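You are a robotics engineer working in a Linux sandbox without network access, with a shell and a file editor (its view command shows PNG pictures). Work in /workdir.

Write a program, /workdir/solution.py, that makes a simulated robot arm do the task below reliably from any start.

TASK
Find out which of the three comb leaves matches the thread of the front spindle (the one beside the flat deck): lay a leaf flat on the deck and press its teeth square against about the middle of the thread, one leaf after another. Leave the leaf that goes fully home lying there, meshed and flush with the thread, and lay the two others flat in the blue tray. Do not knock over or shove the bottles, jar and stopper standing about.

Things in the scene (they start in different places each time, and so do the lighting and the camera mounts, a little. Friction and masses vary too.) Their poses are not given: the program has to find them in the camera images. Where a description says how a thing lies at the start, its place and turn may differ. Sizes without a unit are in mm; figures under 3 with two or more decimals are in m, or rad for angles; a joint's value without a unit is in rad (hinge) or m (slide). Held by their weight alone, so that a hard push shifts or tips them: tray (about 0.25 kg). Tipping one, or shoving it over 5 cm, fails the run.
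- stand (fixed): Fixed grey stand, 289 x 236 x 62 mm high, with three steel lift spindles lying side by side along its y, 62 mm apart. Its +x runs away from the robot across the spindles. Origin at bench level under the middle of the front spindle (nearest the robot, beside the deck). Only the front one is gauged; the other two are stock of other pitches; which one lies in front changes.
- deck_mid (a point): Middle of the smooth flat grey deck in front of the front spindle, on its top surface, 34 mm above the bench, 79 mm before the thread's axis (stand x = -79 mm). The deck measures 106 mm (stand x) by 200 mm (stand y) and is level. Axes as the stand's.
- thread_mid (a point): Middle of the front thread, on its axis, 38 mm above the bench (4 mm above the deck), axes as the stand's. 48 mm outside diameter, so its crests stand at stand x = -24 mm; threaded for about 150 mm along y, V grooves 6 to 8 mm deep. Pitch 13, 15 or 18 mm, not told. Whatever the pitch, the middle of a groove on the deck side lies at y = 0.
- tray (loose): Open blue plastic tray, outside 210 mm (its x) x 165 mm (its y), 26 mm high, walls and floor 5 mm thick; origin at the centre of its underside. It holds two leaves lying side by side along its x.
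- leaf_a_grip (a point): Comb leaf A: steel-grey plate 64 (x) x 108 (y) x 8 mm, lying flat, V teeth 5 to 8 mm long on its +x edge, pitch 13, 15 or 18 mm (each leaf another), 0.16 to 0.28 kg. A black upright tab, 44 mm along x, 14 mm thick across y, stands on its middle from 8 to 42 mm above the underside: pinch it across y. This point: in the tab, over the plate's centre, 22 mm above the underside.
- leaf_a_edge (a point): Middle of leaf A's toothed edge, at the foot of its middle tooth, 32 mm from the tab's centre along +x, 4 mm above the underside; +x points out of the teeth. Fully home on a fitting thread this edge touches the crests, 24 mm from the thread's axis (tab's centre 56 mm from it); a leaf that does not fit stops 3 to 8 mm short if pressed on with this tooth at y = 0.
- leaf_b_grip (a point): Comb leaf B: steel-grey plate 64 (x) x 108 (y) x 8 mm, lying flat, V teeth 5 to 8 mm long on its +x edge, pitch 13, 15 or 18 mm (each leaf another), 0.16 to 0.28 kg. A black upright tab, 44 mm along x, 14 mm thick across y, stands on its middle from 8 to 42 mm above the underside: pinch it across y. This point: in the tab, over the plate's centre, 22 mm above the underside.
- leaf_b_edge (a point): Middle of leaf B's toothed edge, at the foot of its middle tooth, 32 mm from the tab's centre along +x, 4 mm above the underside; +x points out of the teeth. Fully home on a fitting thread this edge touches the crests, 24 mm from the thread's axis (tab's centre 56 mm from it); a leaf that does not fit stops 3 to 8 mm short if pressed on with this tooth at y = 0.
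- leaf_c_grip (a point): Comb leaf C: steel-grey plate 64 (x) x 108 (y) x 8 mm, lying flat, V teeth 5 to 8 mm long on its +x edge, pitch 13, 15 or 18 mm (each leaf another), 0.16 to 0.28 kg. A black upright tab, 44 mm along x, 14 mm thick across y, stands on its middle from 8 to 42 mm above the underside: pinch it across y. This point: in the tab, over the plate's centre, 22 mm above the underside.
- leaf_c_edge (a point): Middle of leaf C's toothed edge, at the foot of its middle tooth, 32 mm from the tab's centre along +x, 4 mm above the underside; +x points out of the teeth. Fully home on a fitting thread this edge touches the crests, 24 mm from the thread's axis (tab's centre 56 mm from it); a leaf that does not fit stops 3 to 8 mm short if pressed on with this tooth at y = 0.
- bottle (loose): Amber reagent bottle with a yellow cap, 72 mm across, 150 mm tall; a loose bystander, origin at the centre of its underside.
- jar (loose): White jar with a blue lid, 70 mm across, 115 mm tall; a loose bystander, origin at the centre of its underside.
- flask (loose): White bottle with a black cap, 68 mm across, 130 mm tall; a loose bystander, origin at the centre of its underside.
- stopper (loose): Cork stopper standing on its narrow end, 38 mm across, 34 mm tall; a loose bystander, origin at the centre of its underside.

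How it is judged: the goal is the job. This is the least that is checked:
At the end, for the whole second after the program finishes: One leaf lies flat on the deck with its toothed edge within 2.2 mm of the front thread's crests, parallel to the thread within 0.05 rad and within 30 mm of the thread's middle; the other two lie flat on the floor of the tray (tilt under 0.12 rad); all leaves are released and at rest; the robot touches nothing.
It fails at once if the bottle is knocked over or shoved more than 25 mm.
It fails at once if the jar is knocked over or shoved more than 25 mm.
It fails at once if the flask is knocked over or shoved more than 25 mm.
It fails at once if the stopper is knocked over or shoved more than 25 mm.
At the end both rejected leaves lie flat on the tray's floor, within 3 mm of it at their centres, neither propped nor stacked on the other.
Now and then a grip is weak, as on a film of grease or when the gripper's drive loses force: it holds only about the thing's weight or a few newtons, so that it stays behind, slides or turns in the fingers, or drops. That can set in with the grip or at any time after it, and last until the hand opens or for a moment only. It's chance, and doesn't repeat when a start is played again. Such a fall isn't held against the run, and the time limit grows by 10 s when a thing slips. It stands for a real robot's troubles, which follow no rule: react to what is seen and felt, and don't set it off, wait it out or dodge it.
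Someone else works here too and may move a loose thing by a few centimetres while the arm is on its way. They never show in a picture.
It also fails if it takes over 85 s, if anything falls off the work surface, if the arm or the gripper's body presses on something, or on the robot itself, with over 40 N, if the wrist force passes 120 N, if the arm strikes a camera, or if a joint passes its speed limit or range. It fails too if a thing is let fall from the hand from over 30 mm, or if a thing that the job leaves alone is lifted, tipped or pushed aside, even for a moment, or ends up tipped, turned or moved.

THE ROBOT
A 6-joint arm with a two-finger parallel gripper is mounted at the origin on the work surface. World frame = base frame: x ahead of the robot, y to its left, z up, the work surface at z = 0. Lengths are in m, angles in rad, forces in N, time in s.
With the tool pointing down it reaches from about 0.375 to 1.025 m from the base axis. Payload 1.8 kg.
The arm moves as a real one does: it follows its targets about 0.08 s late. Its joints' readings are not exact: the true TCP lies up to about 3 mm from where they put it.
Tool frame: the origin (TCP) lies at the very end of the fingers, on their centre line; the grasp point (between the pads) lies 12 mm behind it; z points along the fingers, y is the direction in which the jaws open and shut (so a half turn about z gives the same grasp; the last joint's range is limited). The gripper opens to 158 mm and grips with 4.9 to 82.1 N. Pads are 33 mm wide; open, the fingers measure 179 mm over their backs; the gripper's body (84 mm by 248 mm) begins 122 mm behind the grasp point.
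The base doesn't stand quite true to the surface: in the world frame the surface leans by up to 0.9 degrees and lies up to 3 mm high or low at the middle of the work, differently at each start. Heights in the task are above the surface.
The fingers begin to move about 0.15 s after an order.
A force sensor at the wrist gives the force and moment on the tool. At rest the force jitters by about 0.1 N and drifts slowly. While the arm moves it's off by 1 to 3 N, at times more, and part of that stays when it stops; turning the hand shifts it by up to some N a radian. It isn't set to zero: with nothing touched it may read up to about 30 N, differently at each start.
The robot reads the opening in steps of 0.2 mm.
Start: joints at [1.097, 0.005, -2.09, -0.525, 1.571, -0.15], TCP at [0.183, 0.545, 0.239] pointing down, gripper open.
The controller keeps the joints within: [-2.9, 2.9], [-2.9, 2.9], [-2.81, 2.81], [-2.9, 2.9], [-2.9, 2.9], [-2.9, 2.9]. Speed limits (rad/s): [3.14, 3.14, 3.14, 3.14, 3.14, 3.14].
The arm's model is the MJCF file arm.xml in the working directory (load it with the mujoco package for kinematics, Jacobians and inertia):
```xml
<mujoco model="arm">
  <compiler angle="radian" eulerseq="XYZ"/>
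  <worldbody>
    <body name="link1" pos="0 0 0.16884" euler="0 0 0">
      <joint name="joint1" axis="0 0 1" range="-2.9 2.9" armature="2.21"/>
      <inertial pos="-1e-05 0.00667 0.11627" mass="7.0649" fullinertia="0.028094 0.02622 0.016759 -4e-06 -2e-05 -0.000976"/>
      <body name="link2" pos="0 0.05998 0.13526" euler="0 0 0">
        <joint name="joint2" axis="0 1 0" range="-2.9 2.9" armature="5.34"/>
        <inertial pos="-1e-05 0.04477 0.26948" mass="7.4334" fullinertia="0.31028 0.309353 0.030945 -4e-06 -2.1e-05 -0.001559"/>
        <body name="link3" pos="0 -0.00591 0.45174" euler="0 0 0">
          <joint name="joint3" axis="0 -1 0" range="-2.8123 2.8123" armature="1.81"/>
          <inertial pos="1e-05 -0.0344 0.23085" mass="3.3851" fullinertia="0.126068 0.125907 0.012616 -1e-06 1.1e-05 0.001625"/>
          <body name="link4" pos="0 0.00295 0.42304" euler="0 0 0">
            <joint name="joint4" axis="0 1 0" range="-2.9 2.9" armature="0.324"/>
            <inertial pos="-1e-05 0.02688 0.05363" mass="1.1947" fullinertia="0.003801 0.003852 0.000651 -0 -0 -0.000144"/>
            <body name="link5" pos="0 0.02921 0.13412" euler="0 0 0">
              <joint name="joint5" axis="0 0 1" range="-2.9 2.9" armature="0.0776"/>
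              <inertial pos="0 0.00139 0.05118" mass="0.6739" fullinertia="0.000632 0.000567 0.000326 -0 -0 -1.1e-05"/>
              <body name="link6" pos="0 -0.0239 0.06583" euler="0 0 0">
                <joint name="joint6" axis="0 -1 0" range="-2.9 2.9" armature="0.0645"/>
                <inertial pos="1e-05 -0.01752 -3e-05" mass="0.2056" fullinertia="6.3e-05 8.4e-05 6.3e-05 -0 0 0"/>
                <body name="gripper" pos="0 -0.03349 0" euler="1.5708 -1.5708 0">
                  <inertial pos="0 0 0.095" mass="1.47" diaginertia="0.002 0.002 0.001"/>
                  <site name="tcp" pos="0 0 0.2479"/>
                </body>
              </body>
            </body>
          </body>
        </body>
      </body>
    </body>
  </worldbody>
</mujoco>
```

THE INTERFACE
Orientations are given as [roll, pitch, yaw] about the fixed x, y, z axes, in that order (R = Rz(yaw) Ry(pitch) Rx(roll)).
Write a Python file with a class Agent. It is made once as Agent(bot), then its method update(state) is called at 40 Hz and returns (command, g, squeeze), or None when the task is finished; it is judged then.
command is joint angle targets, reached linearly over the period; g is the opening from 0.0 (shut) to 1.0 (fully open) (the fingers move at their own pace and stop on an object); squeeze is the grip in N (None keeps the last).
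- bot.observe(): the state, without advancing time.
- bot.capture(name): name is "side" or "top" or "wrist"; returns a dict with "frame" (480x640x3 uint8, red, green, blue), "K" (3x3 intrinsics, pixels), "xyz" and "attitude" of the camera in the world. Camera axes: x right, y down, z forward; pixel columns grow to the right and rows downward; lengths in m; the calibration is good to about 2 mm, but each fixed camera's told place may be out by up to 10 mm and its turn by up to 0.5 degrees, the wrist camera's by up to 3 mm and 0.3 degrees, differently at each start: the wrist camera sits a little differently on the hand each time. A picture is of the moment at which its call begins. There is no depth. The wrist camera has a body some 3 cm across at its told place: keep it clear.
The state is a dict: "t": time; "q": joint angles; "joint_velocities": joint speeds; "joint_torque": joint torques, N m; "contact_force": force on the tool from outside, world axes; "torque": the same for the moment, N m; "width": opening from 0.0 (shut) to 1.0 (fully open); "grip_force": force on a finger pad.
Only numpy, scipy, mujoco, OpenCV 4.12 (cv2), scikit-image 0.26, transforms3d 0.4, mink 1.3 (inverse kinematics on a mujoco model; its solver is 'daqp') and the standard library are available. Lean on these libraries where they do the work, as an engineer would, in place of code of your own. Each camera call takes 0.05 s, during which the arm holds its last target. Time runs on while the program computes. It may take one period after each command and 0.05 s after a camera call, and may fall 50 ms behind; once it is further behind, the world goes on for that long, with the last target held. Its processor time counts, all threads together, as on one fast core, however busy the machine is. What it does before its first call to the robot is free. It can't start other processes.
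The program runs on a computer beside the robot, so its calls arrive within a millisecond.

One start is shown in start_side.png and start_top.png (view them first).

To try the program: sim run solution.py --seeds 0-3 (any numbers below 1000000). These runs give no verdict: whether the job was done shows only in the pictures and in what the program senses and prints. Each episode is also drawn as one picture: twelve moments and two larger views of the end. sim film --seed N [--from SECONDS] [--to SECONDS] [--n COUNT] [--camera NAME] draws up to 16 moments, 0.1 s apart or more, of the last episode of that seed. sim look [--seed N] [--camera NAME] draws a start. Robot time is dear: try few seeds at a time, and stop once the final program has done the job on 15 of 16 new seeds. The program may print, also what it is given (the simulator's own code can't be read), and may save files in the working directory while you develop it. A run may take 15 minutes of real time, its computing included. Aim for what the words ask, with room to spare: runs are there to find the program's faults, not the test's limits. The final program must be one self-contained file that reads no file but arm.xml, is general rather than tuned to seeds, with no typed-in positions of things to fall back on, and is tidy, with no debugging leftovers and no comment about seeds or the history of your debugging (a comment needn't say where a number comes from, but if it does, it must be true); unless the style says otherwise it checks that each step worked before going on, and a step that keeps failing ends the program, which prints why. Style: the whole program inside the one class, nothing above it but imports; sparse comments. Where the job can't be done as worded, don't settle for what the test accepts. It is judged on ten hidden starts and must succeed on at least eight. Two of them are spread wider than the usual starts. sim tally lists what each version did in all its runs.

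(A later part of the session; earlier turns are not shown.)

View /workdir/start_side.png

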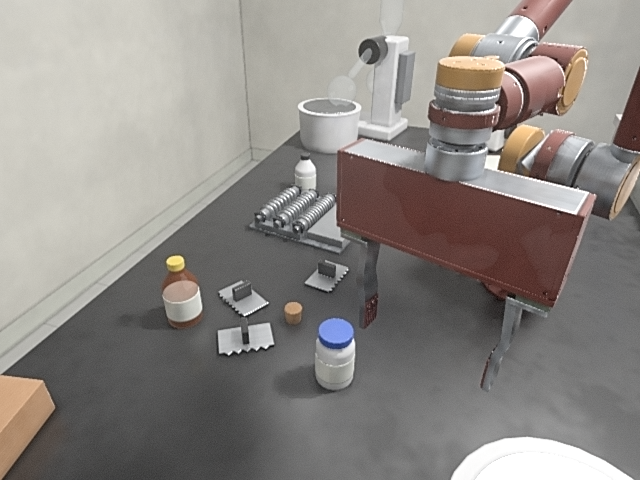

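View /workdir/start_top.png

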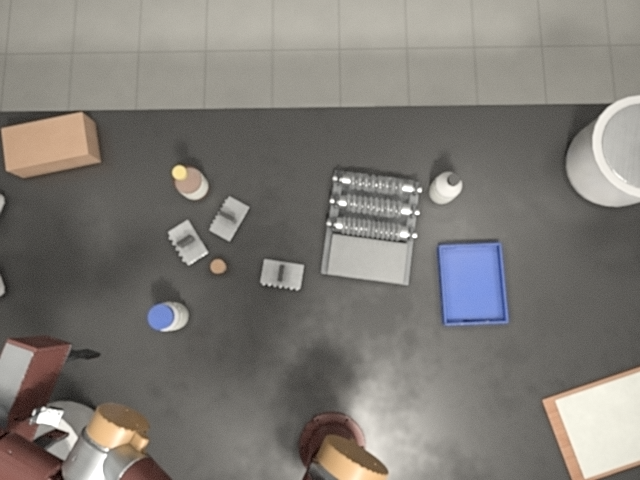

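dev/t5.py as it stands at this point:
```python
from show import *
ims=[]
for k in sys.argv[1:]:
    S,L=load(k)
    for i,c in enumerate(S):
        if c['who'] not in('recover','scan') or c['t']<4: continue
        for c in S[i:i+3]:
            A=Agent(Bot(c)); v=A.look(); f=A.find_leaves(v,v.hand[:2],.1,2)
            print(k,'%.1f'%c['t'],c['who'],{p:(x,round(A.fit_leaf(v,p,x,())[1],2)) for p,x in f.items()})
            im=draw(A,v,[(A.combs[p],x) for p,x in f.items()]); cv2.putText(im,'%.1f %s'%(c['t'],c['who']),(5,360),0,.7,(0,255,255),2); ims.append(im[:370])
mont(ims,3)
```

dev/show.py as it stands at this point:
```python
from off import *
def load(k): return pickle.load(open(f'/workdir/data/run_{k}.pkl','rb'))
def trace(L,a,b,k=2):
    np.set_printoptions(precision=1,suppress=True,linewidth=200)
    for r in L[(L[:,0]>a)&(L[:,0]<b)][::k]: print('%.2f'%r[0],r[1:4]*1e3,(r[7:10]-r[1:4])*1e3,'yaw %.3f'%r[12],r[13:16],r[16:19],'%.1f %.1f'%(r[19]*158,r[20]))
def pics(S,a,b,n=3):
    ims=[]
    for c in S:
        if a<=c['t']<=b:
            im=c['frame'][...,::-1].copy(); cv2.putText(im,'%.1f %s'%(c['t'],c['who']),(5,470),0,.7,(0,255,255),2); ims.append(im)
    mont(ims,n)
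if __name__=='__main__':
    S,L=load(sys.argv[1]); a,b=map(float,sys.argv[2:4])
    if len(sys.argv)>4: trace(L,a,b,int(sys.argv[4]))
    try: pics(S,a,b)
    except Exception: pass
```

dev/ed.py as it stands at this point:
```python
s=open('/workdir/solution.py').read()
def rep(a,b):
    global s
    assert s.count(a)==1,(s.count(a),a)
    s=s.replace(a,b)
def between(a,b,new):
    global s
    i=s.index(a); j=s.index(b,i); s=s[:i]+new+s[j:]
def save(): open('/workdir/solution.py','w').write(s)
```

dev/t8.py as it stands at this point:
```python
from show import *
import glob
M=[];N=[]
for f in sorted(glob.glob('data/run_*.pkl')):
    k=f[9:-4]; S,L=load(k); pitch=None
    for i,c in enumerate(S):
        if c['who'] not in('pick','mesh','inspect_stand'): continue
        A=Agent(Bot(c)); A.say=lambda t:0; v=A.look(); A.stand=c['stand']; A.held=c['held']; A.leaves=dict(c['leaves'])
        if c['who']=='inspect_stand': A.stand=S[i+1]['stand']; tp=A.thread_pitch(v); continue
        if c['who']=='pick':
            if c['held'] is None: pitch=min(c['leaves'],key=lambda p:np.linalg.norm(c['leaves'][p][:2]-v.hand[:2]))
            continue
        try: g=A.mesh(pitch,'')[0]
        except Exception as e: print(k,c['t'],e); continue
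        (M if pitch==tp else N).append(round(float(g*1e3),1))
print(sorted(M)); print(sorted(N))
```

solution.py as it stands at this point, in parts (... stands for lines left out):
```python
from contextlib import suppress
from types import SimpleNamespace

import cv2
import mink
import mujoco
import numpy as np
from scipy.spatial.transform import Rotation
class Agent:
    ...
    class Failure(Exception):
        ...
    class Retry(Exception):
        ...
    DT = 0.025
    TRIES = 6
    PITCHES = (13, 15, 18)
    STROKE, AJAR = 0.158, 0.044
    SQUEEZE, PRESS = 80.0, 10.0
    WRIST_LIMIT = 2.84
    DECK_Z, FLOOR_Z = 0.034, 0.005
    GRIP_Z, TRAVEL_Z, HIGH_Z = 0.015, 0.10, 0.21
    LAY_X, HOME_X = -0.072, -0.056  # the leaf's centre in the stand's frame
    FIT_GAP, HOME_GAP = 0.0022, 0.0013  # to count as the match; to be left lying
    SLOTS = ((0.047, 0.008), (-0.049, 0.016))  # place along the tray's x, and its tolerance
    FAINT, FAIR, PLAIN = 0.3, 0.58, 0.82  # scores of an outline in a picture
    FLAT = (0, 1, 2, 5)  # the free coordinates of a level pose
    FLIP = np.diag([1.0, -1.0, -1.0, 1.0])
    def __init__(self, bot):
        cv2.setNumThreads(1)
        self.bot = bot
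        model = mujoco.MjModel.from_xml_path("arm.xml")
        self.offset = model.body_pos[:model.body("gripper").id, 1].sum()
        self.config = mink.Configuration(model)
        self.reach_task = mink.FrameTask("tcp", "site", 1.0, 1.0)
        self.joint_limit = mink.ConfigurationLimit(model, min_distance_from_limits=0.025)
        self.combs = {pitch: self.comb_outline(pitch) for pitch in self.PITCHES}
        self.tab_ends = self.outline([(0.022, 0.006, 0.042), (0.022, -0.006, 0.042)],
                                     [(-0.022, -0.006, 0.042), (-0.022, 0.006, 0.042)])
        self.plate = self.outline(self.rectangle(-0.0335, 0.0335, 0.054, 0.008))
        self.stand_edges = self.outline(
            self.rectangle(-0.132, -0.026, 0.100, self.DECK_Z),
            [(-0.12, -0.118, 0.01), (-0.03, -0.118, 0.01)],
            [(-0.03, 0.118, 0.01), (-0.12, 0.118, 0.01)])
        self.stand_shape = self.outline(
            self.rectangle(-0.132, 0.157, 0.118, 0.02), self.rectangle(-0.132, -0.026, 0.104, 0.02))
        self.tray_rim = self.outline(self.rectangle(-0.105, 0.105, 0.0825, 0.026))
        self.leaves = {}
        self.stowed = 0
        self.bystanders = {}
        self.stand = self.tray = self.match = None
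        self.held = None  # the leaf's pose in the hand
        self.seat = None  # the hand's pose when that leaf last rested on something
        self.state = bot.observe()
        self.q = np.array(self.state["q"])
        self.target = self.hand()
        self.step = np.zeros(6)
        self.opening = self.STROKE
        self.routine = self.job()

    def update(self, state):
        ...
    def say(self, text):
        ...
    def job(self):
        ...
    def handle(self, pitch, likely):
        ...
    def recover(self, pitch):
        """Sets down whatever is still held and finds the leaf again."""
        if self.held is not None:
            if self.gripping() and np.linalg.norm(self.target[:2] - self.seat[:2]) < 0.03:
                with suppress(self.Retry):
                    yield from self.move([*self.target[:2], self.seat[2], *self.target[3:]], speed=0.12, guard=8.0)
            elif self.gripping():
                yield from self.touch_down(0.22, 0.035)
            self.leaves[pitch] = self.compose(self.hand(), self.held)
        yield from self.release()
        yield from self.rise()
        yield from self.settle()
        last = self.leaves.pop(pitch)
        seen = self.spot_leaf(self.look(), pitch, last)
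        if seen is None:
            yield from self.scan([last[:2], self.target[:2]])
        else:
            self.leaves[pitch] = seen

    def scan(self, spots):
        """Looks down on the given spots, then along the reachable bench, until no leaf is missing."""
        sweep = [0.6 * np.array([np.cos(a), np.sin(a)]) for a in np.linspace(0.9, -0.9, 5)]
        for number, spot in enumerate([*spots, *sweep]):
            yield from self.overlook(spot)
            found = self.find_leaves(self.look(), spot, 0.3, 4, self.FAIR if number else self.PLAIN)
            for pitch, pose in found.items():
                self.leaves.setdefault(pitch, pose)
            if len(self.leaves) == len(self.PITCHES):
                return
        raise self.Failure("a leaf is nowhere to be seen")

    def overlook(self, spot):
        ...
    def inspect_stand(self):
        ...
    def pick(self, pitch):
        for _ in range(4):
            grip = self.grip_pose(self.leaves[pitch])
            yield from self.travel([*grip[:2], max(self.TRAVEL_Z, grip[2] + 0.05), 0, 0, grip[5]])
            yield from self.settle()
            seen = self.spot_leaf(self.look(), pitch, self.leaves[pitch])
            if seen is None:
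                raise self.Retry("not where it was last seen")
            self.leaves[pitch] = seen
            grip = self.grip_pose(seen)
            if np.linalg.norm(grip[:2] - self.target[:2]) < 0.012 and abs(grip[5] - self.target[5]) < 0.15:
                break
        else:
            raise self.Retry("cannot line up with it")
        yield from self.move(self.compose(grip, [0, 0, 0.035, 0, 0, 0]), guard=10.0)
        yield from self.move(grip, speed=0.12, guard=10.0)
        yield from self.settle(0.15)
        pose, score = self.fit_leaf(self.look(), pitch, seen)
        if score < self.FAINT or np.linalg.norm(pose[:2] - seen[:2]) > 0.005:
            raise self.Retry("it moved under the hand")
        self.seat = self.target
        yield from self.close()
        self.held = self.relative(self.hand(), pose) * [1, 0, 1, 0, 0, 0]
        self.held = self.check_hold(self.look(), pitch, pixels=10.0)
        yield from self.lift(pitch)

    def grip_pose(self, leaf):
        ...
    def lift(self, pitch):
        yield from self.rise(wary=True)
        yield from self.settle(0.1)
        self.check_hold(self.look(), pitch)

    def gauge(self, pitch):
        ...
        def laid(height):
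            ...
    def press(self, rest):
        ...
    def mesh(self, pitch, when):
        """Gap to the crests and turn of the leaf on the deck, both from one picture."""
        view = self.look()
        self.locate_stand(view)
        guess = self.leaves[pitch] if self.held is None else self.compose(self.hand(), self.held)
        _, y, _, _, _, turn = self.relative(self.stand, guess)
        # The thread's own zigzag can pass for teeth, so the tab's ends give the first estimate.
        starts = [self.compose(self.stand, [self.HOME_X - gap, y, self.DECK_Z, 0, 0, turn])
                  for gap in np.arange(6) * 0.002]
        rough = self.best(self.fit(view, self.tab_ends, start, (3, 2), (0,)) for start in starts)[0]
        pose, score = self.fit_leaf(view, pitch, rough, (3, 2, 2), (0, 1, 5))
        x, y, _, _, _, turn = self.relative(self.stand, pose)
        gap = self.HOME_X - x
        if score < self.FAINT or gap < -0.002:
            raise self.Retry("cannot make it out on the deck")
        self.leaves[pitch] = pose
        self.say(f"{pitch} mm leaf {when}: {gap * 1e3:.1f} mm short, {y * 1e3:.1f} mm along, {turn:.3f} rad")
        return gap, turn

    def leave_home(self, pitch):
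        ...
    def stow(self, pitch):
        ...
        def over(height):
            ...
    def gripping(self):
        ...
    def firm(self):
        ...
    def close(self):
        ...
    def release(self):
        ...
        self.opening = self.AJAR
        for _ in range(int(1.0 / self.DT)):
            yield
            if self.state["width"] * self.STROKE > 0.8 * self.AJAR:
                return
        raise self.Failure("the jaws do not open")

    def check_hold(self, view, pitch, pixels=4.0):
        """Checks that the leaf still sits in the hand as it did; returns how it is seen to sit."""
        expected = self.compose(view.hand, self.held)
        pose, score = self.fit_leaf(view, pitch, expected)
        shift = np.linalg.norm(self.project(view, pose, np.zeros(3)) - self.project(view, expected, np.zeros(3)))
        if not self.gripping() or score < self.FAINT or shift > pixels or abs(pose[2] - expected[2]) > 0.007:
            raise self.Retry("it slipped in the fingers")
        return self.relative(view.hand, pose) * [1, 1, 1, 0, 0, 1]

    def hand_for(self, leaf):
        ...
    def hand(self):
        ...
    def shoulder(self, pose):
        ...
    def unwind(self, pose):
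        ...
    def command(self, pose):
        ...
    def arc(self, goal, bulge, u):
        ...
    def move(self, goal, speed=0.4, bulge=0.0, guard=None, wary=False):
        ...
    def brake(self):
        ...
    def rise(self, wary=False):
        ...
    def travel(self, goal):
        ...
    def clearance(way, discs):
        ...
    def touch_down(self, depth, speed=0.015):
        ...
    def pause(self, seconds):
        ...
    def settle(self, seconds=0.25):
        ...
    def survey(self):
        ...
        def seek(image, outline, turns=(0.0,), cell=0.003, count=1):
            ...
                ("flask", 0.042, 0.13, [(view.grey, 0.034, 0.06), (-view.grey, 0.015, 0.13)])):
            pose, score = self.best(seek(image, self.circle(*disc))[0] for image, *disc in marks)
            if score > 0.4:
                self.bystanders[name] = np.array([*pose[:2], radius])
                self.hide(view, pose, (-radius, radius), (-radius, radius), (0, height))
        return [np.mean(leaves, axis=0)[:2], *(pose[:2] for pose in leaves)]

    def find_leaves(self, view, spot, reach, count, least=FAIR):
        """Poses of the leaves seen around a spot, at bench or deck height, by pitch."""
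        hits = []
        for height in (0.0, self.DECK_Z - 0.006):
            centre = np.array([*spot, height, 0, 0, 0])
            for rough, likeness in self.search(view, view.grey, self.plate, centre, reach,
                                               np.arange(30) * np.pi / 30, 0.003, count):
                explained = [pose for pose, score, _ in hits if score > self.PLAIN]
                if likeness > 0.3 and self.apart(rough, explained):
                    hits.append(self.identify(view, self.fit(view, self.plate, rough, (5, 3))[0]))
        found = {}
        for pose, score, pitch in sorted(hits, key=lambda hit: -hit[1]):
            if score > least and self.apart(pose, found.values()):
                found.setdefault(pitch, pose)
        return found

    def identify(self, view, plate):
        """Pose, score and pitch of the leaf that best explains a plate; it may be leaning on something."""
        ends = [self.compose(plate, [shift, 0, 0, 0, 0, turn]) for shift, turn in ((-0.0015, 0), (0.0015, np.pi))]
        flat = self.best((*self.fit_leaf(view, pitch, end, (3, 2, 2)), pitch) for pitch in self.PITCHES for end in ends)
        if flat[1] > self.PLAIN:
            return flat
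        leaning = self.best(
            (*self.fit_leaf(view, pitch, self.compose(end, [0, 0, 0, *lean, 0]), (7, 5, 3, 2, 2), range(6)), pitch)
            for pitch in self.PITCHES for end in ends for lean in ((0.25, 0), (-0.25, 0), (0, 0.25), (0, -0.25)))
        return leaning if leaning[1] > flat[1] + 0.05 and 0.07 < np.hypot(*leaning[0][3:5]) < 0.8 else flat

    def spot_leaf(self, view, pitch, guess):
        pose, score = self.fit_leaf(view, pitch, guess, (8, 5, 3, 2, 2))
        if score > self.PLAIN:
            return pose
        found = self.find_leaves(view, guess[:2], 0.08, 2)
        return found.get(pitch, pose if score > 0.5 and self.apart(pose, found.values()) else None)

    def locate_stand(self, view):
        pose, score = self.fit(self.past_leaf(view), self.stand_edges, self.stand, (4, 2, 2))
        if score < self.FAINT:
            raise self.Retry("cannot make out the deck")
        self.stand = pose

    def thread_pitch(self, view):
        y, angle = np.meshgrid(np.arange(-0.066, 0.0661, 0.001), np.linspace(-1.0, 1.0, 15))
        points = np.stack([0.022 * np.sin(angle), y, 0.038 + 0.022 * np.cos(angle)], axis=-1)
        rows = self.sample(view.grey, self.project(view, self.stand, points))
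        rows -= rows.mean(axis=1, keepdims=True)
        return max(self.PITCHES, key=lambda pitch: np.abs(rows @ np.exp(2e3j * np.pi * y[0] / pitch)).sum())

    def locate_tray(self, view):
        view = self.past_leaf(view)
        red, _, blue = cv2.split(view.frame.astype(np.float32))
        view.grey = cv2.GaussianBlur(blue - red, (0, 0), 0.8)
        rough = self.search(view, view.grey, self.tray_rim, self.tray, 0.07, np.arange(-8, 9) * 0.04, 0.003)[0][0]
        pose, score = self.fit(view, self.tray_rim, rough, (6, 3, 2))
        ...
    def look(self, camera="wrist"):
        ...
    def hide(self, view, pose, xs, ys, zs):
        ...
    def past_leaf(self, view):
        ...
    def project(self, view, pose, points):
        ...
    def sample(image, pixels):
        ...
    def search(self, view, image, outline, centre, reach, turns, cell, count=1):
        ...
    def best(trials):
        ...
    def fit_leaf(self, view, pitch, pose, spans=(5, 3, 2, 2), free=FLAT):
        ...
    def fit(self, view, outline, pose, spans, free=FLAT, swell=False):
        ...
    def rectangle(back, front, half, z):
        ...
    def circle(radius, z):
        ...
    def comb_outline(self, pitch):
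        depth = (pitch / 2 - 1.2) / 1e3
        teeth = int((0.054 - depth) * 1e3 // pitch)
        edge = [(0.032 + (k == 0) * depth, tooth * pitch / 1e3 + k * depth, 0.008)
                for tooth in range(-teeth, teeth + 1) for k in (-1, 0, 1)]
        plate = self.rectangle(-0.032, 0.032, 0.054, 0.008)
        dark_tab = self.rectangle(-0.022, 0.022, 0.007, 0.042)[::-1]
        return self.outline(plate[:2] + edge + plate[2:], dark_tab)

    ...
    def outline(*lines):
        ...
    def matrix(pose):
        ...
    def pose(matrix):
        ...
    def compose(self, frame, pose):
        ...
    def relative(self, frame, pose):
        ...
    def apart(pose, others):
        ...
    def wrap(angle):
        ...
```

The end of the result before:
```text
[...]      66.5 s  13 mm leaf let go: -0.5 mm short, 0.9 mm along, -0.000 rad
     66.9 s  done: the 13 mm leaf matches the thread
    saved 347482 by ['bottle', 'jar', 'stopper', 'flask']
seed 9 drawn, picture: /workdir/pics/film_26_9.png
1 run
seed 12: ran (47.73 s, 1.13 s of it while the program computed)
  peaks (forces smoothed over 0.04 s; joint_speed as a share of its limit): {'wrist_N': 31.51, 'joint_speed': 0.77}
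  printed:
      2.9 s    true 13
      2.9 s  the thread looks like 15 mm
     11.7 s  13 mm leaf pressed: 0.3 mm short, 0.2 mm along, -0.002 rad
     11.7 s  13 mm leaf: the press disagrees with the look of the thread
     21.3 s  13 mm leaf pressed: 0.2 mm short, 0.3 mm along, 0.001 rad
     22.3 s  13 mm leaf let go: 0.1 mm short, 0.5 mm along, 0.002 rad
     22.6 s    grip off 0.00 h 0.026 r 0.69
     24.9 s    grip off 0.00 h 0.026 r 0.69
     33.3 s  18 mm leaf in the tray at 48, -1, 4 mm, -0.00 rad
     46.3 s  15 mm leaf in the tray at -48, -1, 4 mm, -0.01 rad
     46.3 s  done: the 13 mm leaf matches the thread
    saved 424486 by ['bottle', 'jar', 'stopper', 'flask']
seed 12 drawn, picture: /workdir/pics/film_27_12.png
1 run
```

```bash
cd /workdir; python dev/t5.py 347482 | cut -c1-170; python - <<'E'
import sys; sys.path.insert(0,'dev')
from show import *
S,L=load(424486); f=np.linalg.norm(L[:,13:16]-L[0,13:16],axis=1); print(L[f>22,0]); t=L[f.argmax(),0]; trace(L,t-.3,t+.2,2)
E
```

View /workdir/m.png

View /workdir/pics/film_27_12.png

```text
347482 8.7 recover {}
347482 9.9 scan {}
347482 11.1 scan {}
347482 9.9 scan {}
347482 11.1 scan {}
347482 13.1 pick {}
347482 11.1 scan {}
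347482 13.1 pick {}
347482 14.2 pick {15: (array([ 0.6608, -0.1296, -0.008 ,  0.2978,  0.0754, -3.0315]), 0.59)}
347482 23.4 recover {15: (array([ 0.561 , -0.3855,  0.0203,  0.2026,  0.0609, -0.1189]), 0.92)}
347482 24.3 pick {15: (array([ 0.5605, -0.386 ,  0.0204,  0.2031,  0.0619, -0.1171]), 0.95)}
347482 25.7 pick {15: (array([ 0.5601, -0.3859,  0.019 ,  0.2136,  0.0598, -0.1174]), 0.92)}
347482 27.5 recover {15: (array([ 0.5591, -0.3837,  0.0201,  0.2089,  0.0655, -0.1171]), 0.94)}
347482 28.3 pick {15: (array([ 0.559 , -0.3837,  0.0201,  0.2103,  0.0619, -0.1181]), 0.94)}
347482 29.6 pick {15: (array([ 0.559 , -0.3837,  0.0196,  0.2192,  0.0588, -0.119 ]), 0.92)}
[11.8833 11.9083 11.9333 11.9583 11.9833 12.0083 12.0333 12.0583 12.0833 12.1083 12.1333 12.1583 12.1833]
11.63 [514.1   1.6  53.6] [-1.9  0.7 -1.3] yaw -0.128 [-8.7  6.   9.4] [-0.4  2.8  0. ] 13.8 79.9
11.68 [514.1   1.6  53.6] [-1.9  0.8 -1.3] yaw -0.128 [-8.6  6.4  9.4] [-0.4  2.7  0. ] 13.8 79.9
11.78 [514.1   1.6  52.9] [-1.8  0.8 -0.6] yaw -0.128 [-8.5  6.1  9.5] [-0.4  2.7 -0. ] 13.8 79.9
11.83 [514.1   1.6  52.1] [-1.8  0.8  0.1] yaw -0.128 [-8.7  6.   9.8] [-0.4  2.8 -0. ] 13.8 79.9
11.88 [512.2   2.4  52.2] [0. 0. 0.] yaw -0.128 [-14.7   7.   20.5] [-0.2  4.3  0. ] 13.8 79.9
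11.93 [512.2   2.4  52.2] [ 0. -0. -0.] yaw -0.128 [-16.7   7.1  23.5] [-0.1  4.8  0. ] 13.8 79.9
11.98 [512.2   2.4  52.2] [ 0. -0. -0.] yaw -0.128 [-17.    7.1  24.4] [-0.1  4.9  0. ] 13.8 79.9
12.03 [512.2   2.4  52.2] [ 0. -0. -0.] yaw -0.128 [-17.1   7.3  24.2] [-0.1  4.9  0. ] 13.8 79.9
12.08 [512.2   2.4  52.2] [ 0. -0. -0.] yaw -0.128 [-17.1   7.1  23.8] [-0.1  4.9  0. ] 13.8 79.9
```

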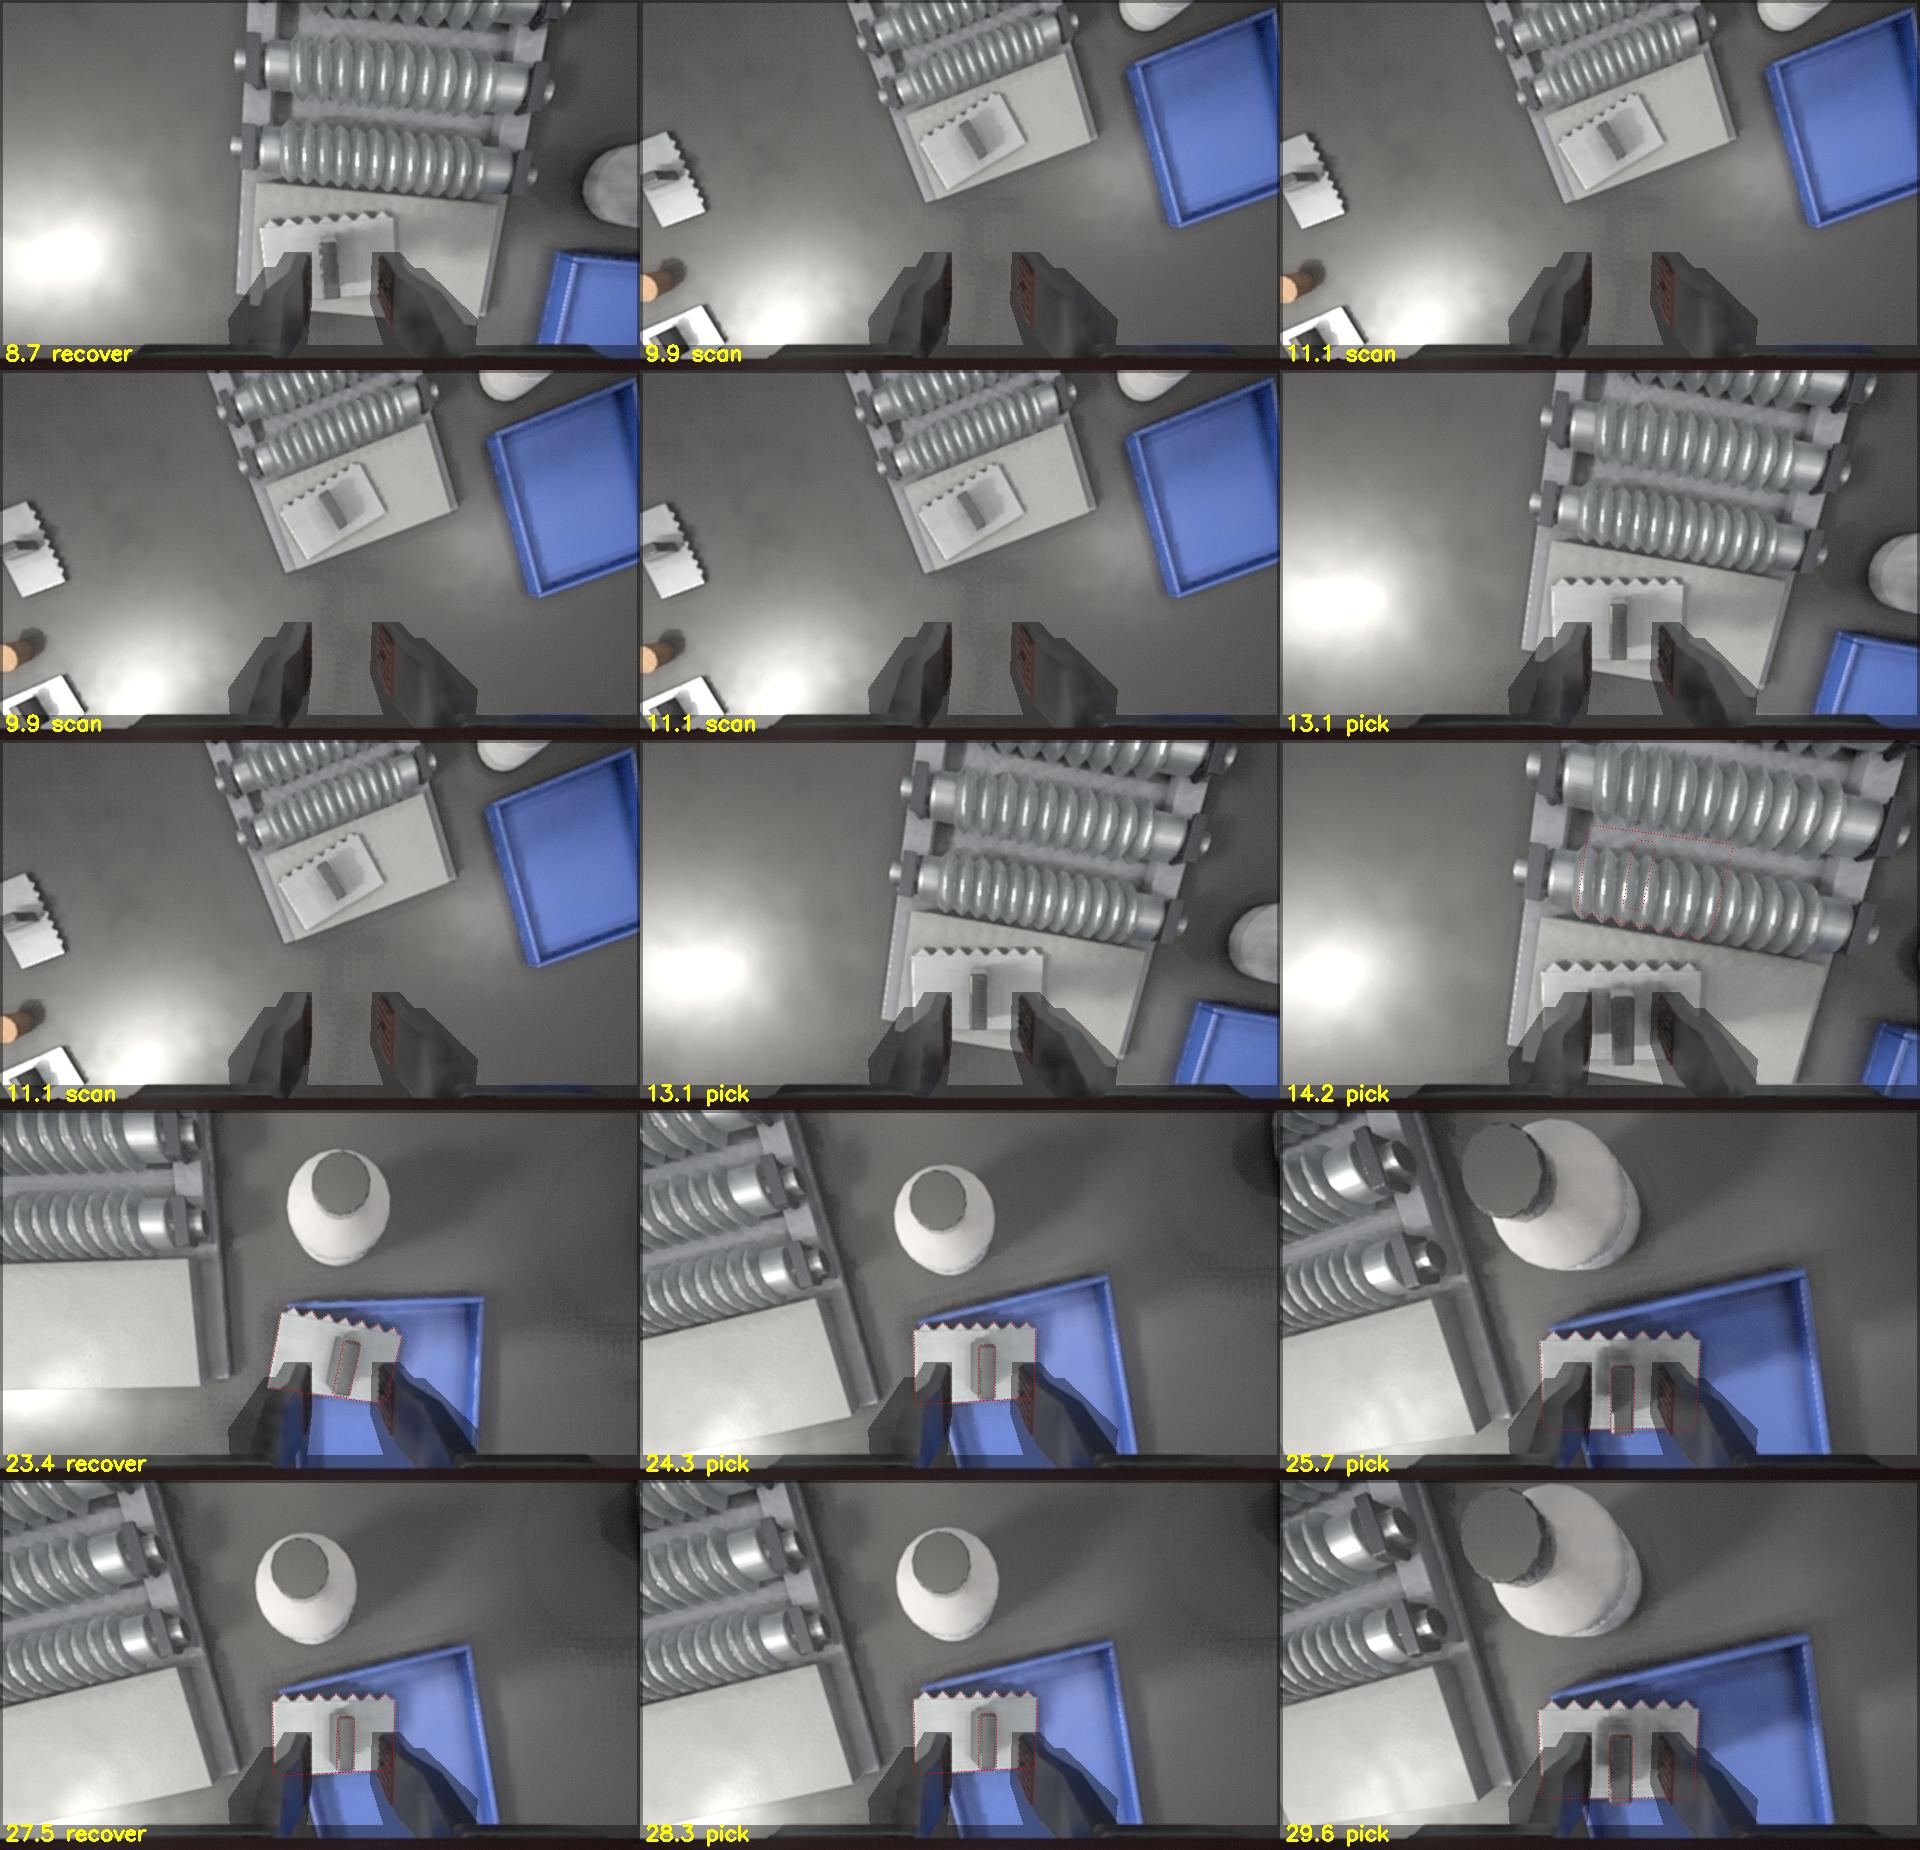

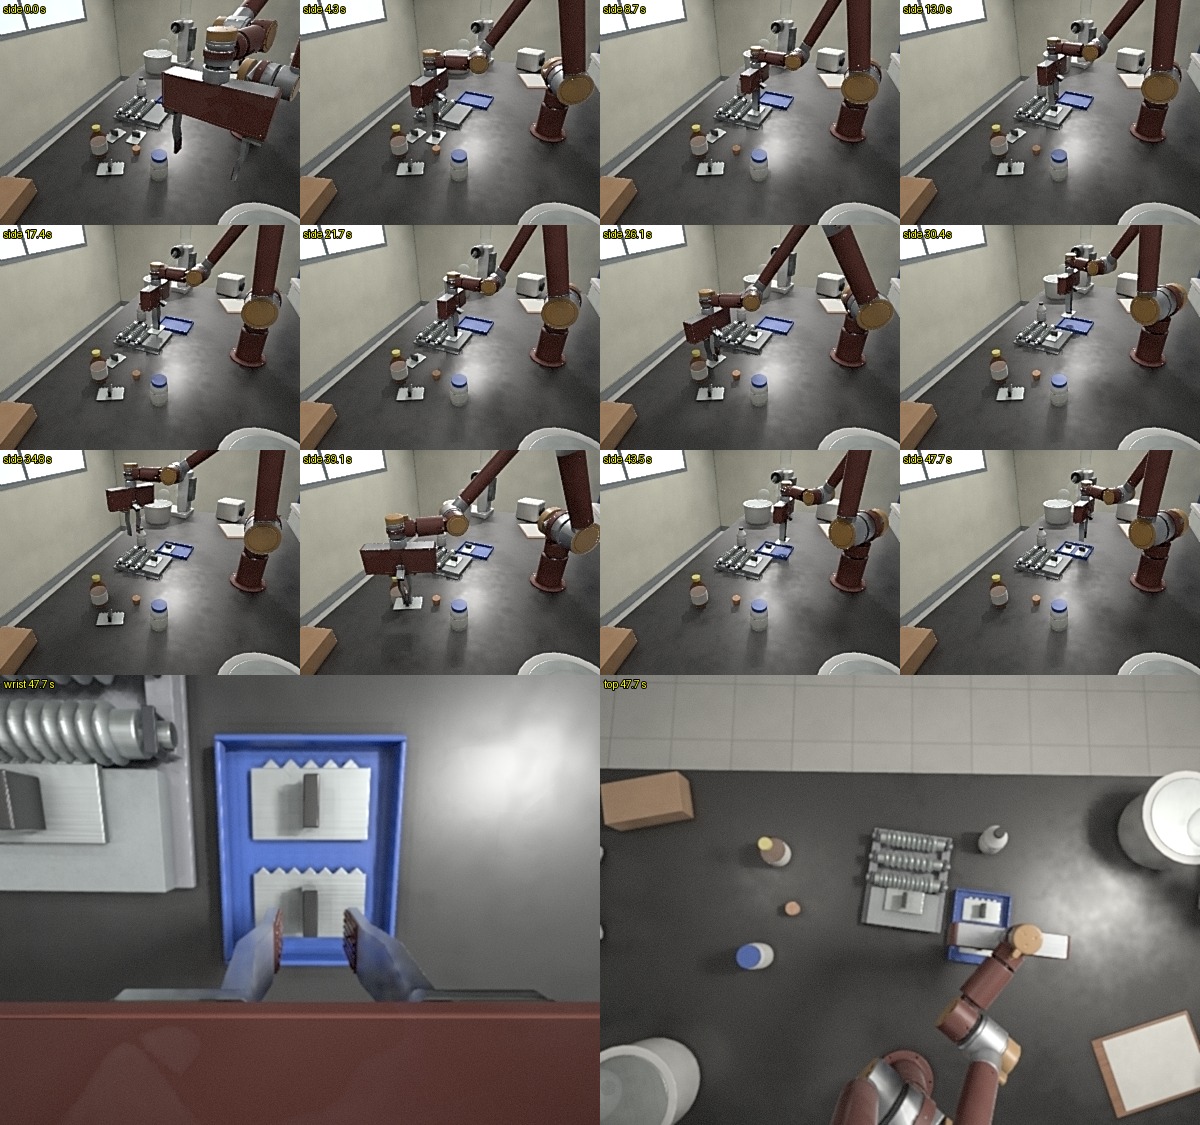

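```bash
cd /workdir; python - <<'E'
import sys; sys.path.insert(0,'dev')
from ed import *
between('    def find_leaves(','        found = {}\n        for pose, score, pitch in sorted','''    def find_leaves(self, view, wanted, spot, reach, count, least=FAIR):
        """Poses of leaves around a spot by pitch, sought by plate and by tab, at bench and deck height."""
        hits = []
        for outline, height in product((self.plate, self.tab), (0.0, self.DECK_Z - 0.004)):
            if set(wanted) <= {pitch for _, score, pitch in hits if score > self.PLAIN}:
                break
            centre = np.array([*spot, height, 0, 0, 0])
            turns = np.arange(30) * np.pi / 30
            for rough, likeness in self.search(view, view.grey, outline, centre, reach, turns, 0.003, count):
                explained = [pose for pose, score, _ in hits if score > self.PLAIN]
                if likeness > self.FAINT and self.apart(rough, explained):
                    free = self.FLAT if outline is self.plate else (0, 1, 5)
                    hits.append(self.identify(view, self.fit(view, outline, rough, (5, 3), free)[0]))
''')
rep("from types import","from itertools import product\nfrom types import")
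rep('''        self.combs = {''','''        self.tab = self.outline(self.rectangle(-0.022, 0.022, 0.007, 0.042)[::-1])
        self.combs = {''')
rep('''        dark_tab = self.rectangle(-0.022, 0.022, 0.007, 0.042)[::-1]
        return self.outline(plate[:2] + edge + plate[2:], dark_tab)''','''        return tuple(map(np.vstack, zip(self.outline(plate[:2] + edge + plate[2:]), self.tab)))''')
rep('''        flat = self.best((*self.fit_leaf(view, pitch, end, (3, 2, 2)), pitch) for''','''        flat = self.best((*self.fit_leaf(view, pitch, end), pitch) for''')
rep("leaning if leaning[1] > flat[1] + 0.05 and","leaning if leaning[1] > max(0.72, flat[1] + 0.05) and")
rep("self.find_leaves(view, guess[:2], 0.08, 2)","self.find_leaves(view, [pitch], guess[:2], 0.09, 2)")
rep('''            found = self.find_leaves(self.look(), spot, 0.3, 4, self.FAIR if number else self.PLAIN)
''','''            missing = set(self.PITCHES) - set(self.leaves)
            found = self.find_leaves(self.look(), missing, spot, 0.3, 4, self.FAIR if number else self.PLAIN)
''')
rep('''            if self.gripping() and np.linalg.norm(self.target[:2] - self.seat[:2]) < 0.03:
                with suppress(self.Retry):
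                    yield from self.move([*self.target[:2], self.seat[2], *self.target[3:]], speed=0.12, guard=8.0)
            elif self.gripping():
                yield from self.touch_down(0.22, 0.035)
''','''            if self.gripping() and np.linalg.norm(self.target[:2] - self.seat[:2]) > 0.03:
                yield from self.touch_down(0.22, 0.035)
            elif self.gripping() and self.hand()[2] > self.seat[2] + 0.002:
                with suppress(self.Retry):
                    yield from self.move([*self.target[:2], self.seat[2], *self.target[3:]], speed=0.12, guard=8.0)
''')
save()
E
cat > dev/t9.py <<'E'
from show import *
import glob
bad=0;n=0
for f in sorted(glob.glob('data/run_*.pkl')):
    k=f[9:-4]; S,L=load(k)
    for i,c in enumerate(S[:-1]):
        if c['cam']!='wrist' or c['held'] is not None or c['who'] not in('scan','recover','mesh'): continue
        A=Agent(Bot(c)); v=A.look(); t=time.time()
        if c['who']=='scan':
            spot=v.hand[:2]*(1+.11/np.hypot(*v.hand[:2])); want=set(A.PITCHES)-set(c['leaves']); r=A.find_leaves(v,want,spot,.3,4)
        else:
            nx=next((d for d in S[i+1:] if len(d['leaves'])==3)); p=min(nx['leaves'],key=lambda p:np.linalg.norm(nx['leaves'][p][:2]-v.hand[:2])); want={p}; r=A.find_leaves(v,want,v.hand[:2]+[.01,.02],.09,2)
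        nx=next((d for d in S[i+1:] if len(d['leaves'])==3))['leaves']
        e={p:(round(np.linalg.norm(r[p][:2]-nx[p][:2])*1e3,1),round(abs(A.wrap(r[p][5]-nx[p][5])),2),round(A.fit_leaf(v,p,r[p],())[1],2)) if p in r else None for p in want}
        ok=all(x and x[0]<6 and x[1]<.06 for x in e.values()); n+=1
        if not ok or c['who']=='recover' or (c['who']=='scan' and c['t']>4): print('ok ' if ok else 'BAD',k,'%.1f'%c['t'],c['who'],str(e).replace('np.float64',''),'%.2fs'%(time.time()-t))
print(n)
E
python dev/t9.py
```

```text
ok  104111 23.7 recover {15: ((0.0), (0.0), 0.95)} 0.29s
ok  175359 27.0 recover {15: ((0.3), (0.01), 0.94)} 0.23s
ok  19561 24.6 recover {15: ((0.1), (0.0), 0.91)} 0.22s
ok  206169 44.1 recover {18: ((0.1), (0.0), 0.58)} 1.40s
ok  206169 48.0 recover {18: ((0.1), (0.0), 0.69)} 1.72s
BAD 206169 57.0 mesh {18: None} 2.11s
BAD 212652 45.9 mesh {18: None} 1.94s
ok  231272 8.4 recover {13: ((0.1), (0.0), 0.94)} 0.27s
ok  231272 12.5 recover {13: ((0.0), (0.0), 0.94)} 0.27s
ok  290082 19.8 recover {18: ((0.1), (0.0), 0.94)} 0.89s
ok  290082 21.5 scan {18: ((0.2), (0.0), 0.95)} 0.47s
ok  304025 47.8 recover {18: ((0.3), (0.0), 0.65)} 1.52s
ok  347482 8.7 recover {15: ((2.1), (0.0), 0.91)} 1.13s
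ok  347482 9.9 scan {15: ((0.1), (0.0), 0.83)} 1.69s
ok  347482 11.1 scan {15: ((2.4), (0.01), 0.85)} 2.24s
ok  347482 23.4 recover {15: ((0.0), (0.0), 0.92)} 0.40s
ok  347482 27.5 recover {15: ((0.0), (0.0), 0.94)} 0.34s
ok  347705 8.4 recover {13: ((0.1), (0.0), 0.96)} 0.22s
ok  347705 12.9 recover {13: ((0.1), (0.0), 0.96)} 0.22s
ok  347705 23.7 recover {13: ((0.0), (0.0), 0.93)} 0.43s
ok  352810 12.7 recover {15: ((0.1), (0.0), 0.94)} 0.93s
ok  424486 13.0 recover {13: ((0.2), (0.0), 0.61)} 1.98s
BAD 514034 50.2 mesh {18: None} 2.17s
BAD 530024 47.6 mesh {13: None} 1.76s
BAD 540737 47.8 mesh {15: None} 1.36s
60
```

```bash
cd /workdir; python - <<'E'
import sys; sys.path.insert(0,'dev')
from ed import *
between('    def spot_leaf(','    def locate_stand(','''    def spot_leaf(self, view, pitch, guess):
        """The leaf's pose near a guess, or None."""
        pose, score = self.fit_leaf(view, pitch, guess, (8, 5, 3, 2, 2))
        if score > self.PLAIN:
            return pose
        if abs(self.relative(self.stand, guess)[:3] - [self.HOME_X, 0, self.DECK_Z]).max() < 0.012:
            pose, score = self.fit_at_thread(view, pitch, guess)
            if score > self.FAINT:
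                return pose
        return self.find_leaves(view, [pitch], guess[:2], 0.09, 2).get(pitch)

    def fit_at_thread(self, view, pitch, guess):
        """Meshed teeth barely show and the thread's zigzag can pass for them, so the tab's ends lead."""
        _, y, _, _, _, turn = self.relative(self.stand, guess)
        starts = [self.compose(self.stand, [self.HOME_X - gap, y, self.DECK_Z, 0, 0, turn])
                  for gap in np.arange(7) * 0.002]
        rough, likeness = self.best(self.fit(view, self.tab_ends, start, (3, 2), (0,)) for start in starts)
        pose, score = self.fit_leaf(view, pitch, rough, (3, 2, 2), (0, 1, 5))
        return pose, score if likeness > self.FAIR else 0.0

''')
between("        _, y, _, _, _, turn = self.relative(self.stand, guess)\n        # The thread's own","        x, y, _, _, _, turn = self.relative(self.stand, pose)","        pose, score = self.fit_at_thread(view, pitch, guess)\n")
rep('''        yield from self.settle(0.1)
        self.check_hold(self.look(), pitch)
''','''        yield from self.settle(0.1)
        self.held = self.check_hold(self.look(), pitch, pixels=7.0)
''')
rep("pose, score = self.fit_leaf(view, pitch, expected)\n","pose, score = self.fit_leaf(view, pitch, expected, (pixels, 3, 2, 2))\n")
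rep("def check_hold(self, view, pitch, pixels=4.0):","def check_hold(self, view, pitch, pixels=5):")
rep("pixels=7.0","pixels=7"); rep("pixels=10.0","pixels=8")
save()
E
cat > dev/t10.py <<'E'
from show import *
import glob
rng=np.random.default_rng(0); E=[];T=[];H=[]
for f in sorted(glob.glob('data/run_*.pkl')):
    k=f[9:-4]; S,L=load(k); pitch=None; held=None
    for i,c in enumerate(S[:-1]):
        if c['cam']!='wrist' or c['who'] in('scan','inspect_stand'): continue
        A=Agent(Bot(c)); A.say=lambda t:0; v=A.look(); A.stand=c['stand']; A.held=c['held']; A.leaves=dict(c['leaves'])
        if c['who']=='pick' and c['held'] is None: pitch=min(c['leaves'],key=lambda p:np.linalg.norm(c['leaves'][p][:2]-v.hand[:2]))
        if c['held'] is not None and c['who']!='mesh':
            if c['who']!='pick': A.held=held
            try:
                h=A.check_hold(v,pitch,{'pick':8,'lift':7}.get(c['who'],5))
                e=A.compose(v.hand,A.held); H.append((round(float(np.linalg.norm(A.project(v,A.compose(v.hand,h),np.zeros(3))-A.project(v,e,np.zeros(3)))),1),round(float(abs(h[2]-A.held[2])*1e3),1),c['who']))
                if c['who'] in('pick','lift'): held=h
            except Exception as e: print('hold',k,c['t'],c['who'],e)
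            continue
        if c['who']=='mesh':
            try: A.mesh(pitch,'')
            except Exception as e: print('mesh',k,c['t'],e)
        if c['held'] is None and c['who'] in('mesh','recover','pick'):
            x=S[i+1]['leaves'].get(pitch)
            if x is None or abs(A.relative(A.stand,x)[:3]-[-.056,0,.034]).max()>.008: continue
            for _ in range(2):
                g=A.compose(x,np.r_[rng.uniform(-1,1,3)*[.005,.0015,.002],0,0,0]); p=A.spot_leaf(v,pitch,g)
                if p is None: print('none',k,c['t'])
                else: E.append(round(float(np.linalg.norm(p[:2]-x[:2])*1e3),1))
print(len(E),sorted(E)[-8:]); print(sorted(H)[-6:],sorted(H,key=lambda h:h[1])[-6:])
E
python dev/t10.py; python dev/t8.py
```

```text
64 [0.6, 0.6, 0.6, 0.6, 0.7, 0.7, 0.8, 0.8]
[(2.7, 0.3, 'pick'), (2.7, 0.5, 'pick'), (2.7, 1.6, 'pick'), (2.9, 0.1, 'pick'), (3.3, 1.3, 'pick'), (6.7, 2.8, 'lift')] [(0.2, 3.0, 'stow'), (0.4, 3.1, 'lift'), (0.4, 3.2, 'stow'), (0.4, 3.3, 'stow'), (1.9, 3.6, 'stow'), (1.7, 3.7, 'stow')]
[-0.5, -0.4, -0.4, -0.4, -0.3, -0.3, -0.3, -0.3, -0.3, -0.2, -0.2, -0.2, -0.2, -0.2, -0.1, -0.1, 0.0, -0.0, -0.0, 0.1, 0.1, 0.1, 0.1, 0.1, 0.1, 0.2, 0.2, 0.2, 0.3, 0.3, 0.3, 0.4, 0.4, 0.4, 0.4, 0.5, 0.5, 0.6, 0.7, 0.9, 1.0, 1.3]
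[3.7, 3.8, 3.9, 4.0, 4.0, 4.1, 4.1, 4.1, 4.2, 4.2, 4.2, 4.2, 4.2, 4.3, 4.3, 4.4, 4.4, 4.4, 4.5, 4.7, 4.7, 4.8, 4.8, 4.9, 4.9, 5.0, 5.0, 5.2, 5.3, 5.4, 5.8, 6.0, 6.0, 6.0, 6.3, 6.4, 6.7, 7.1]
```

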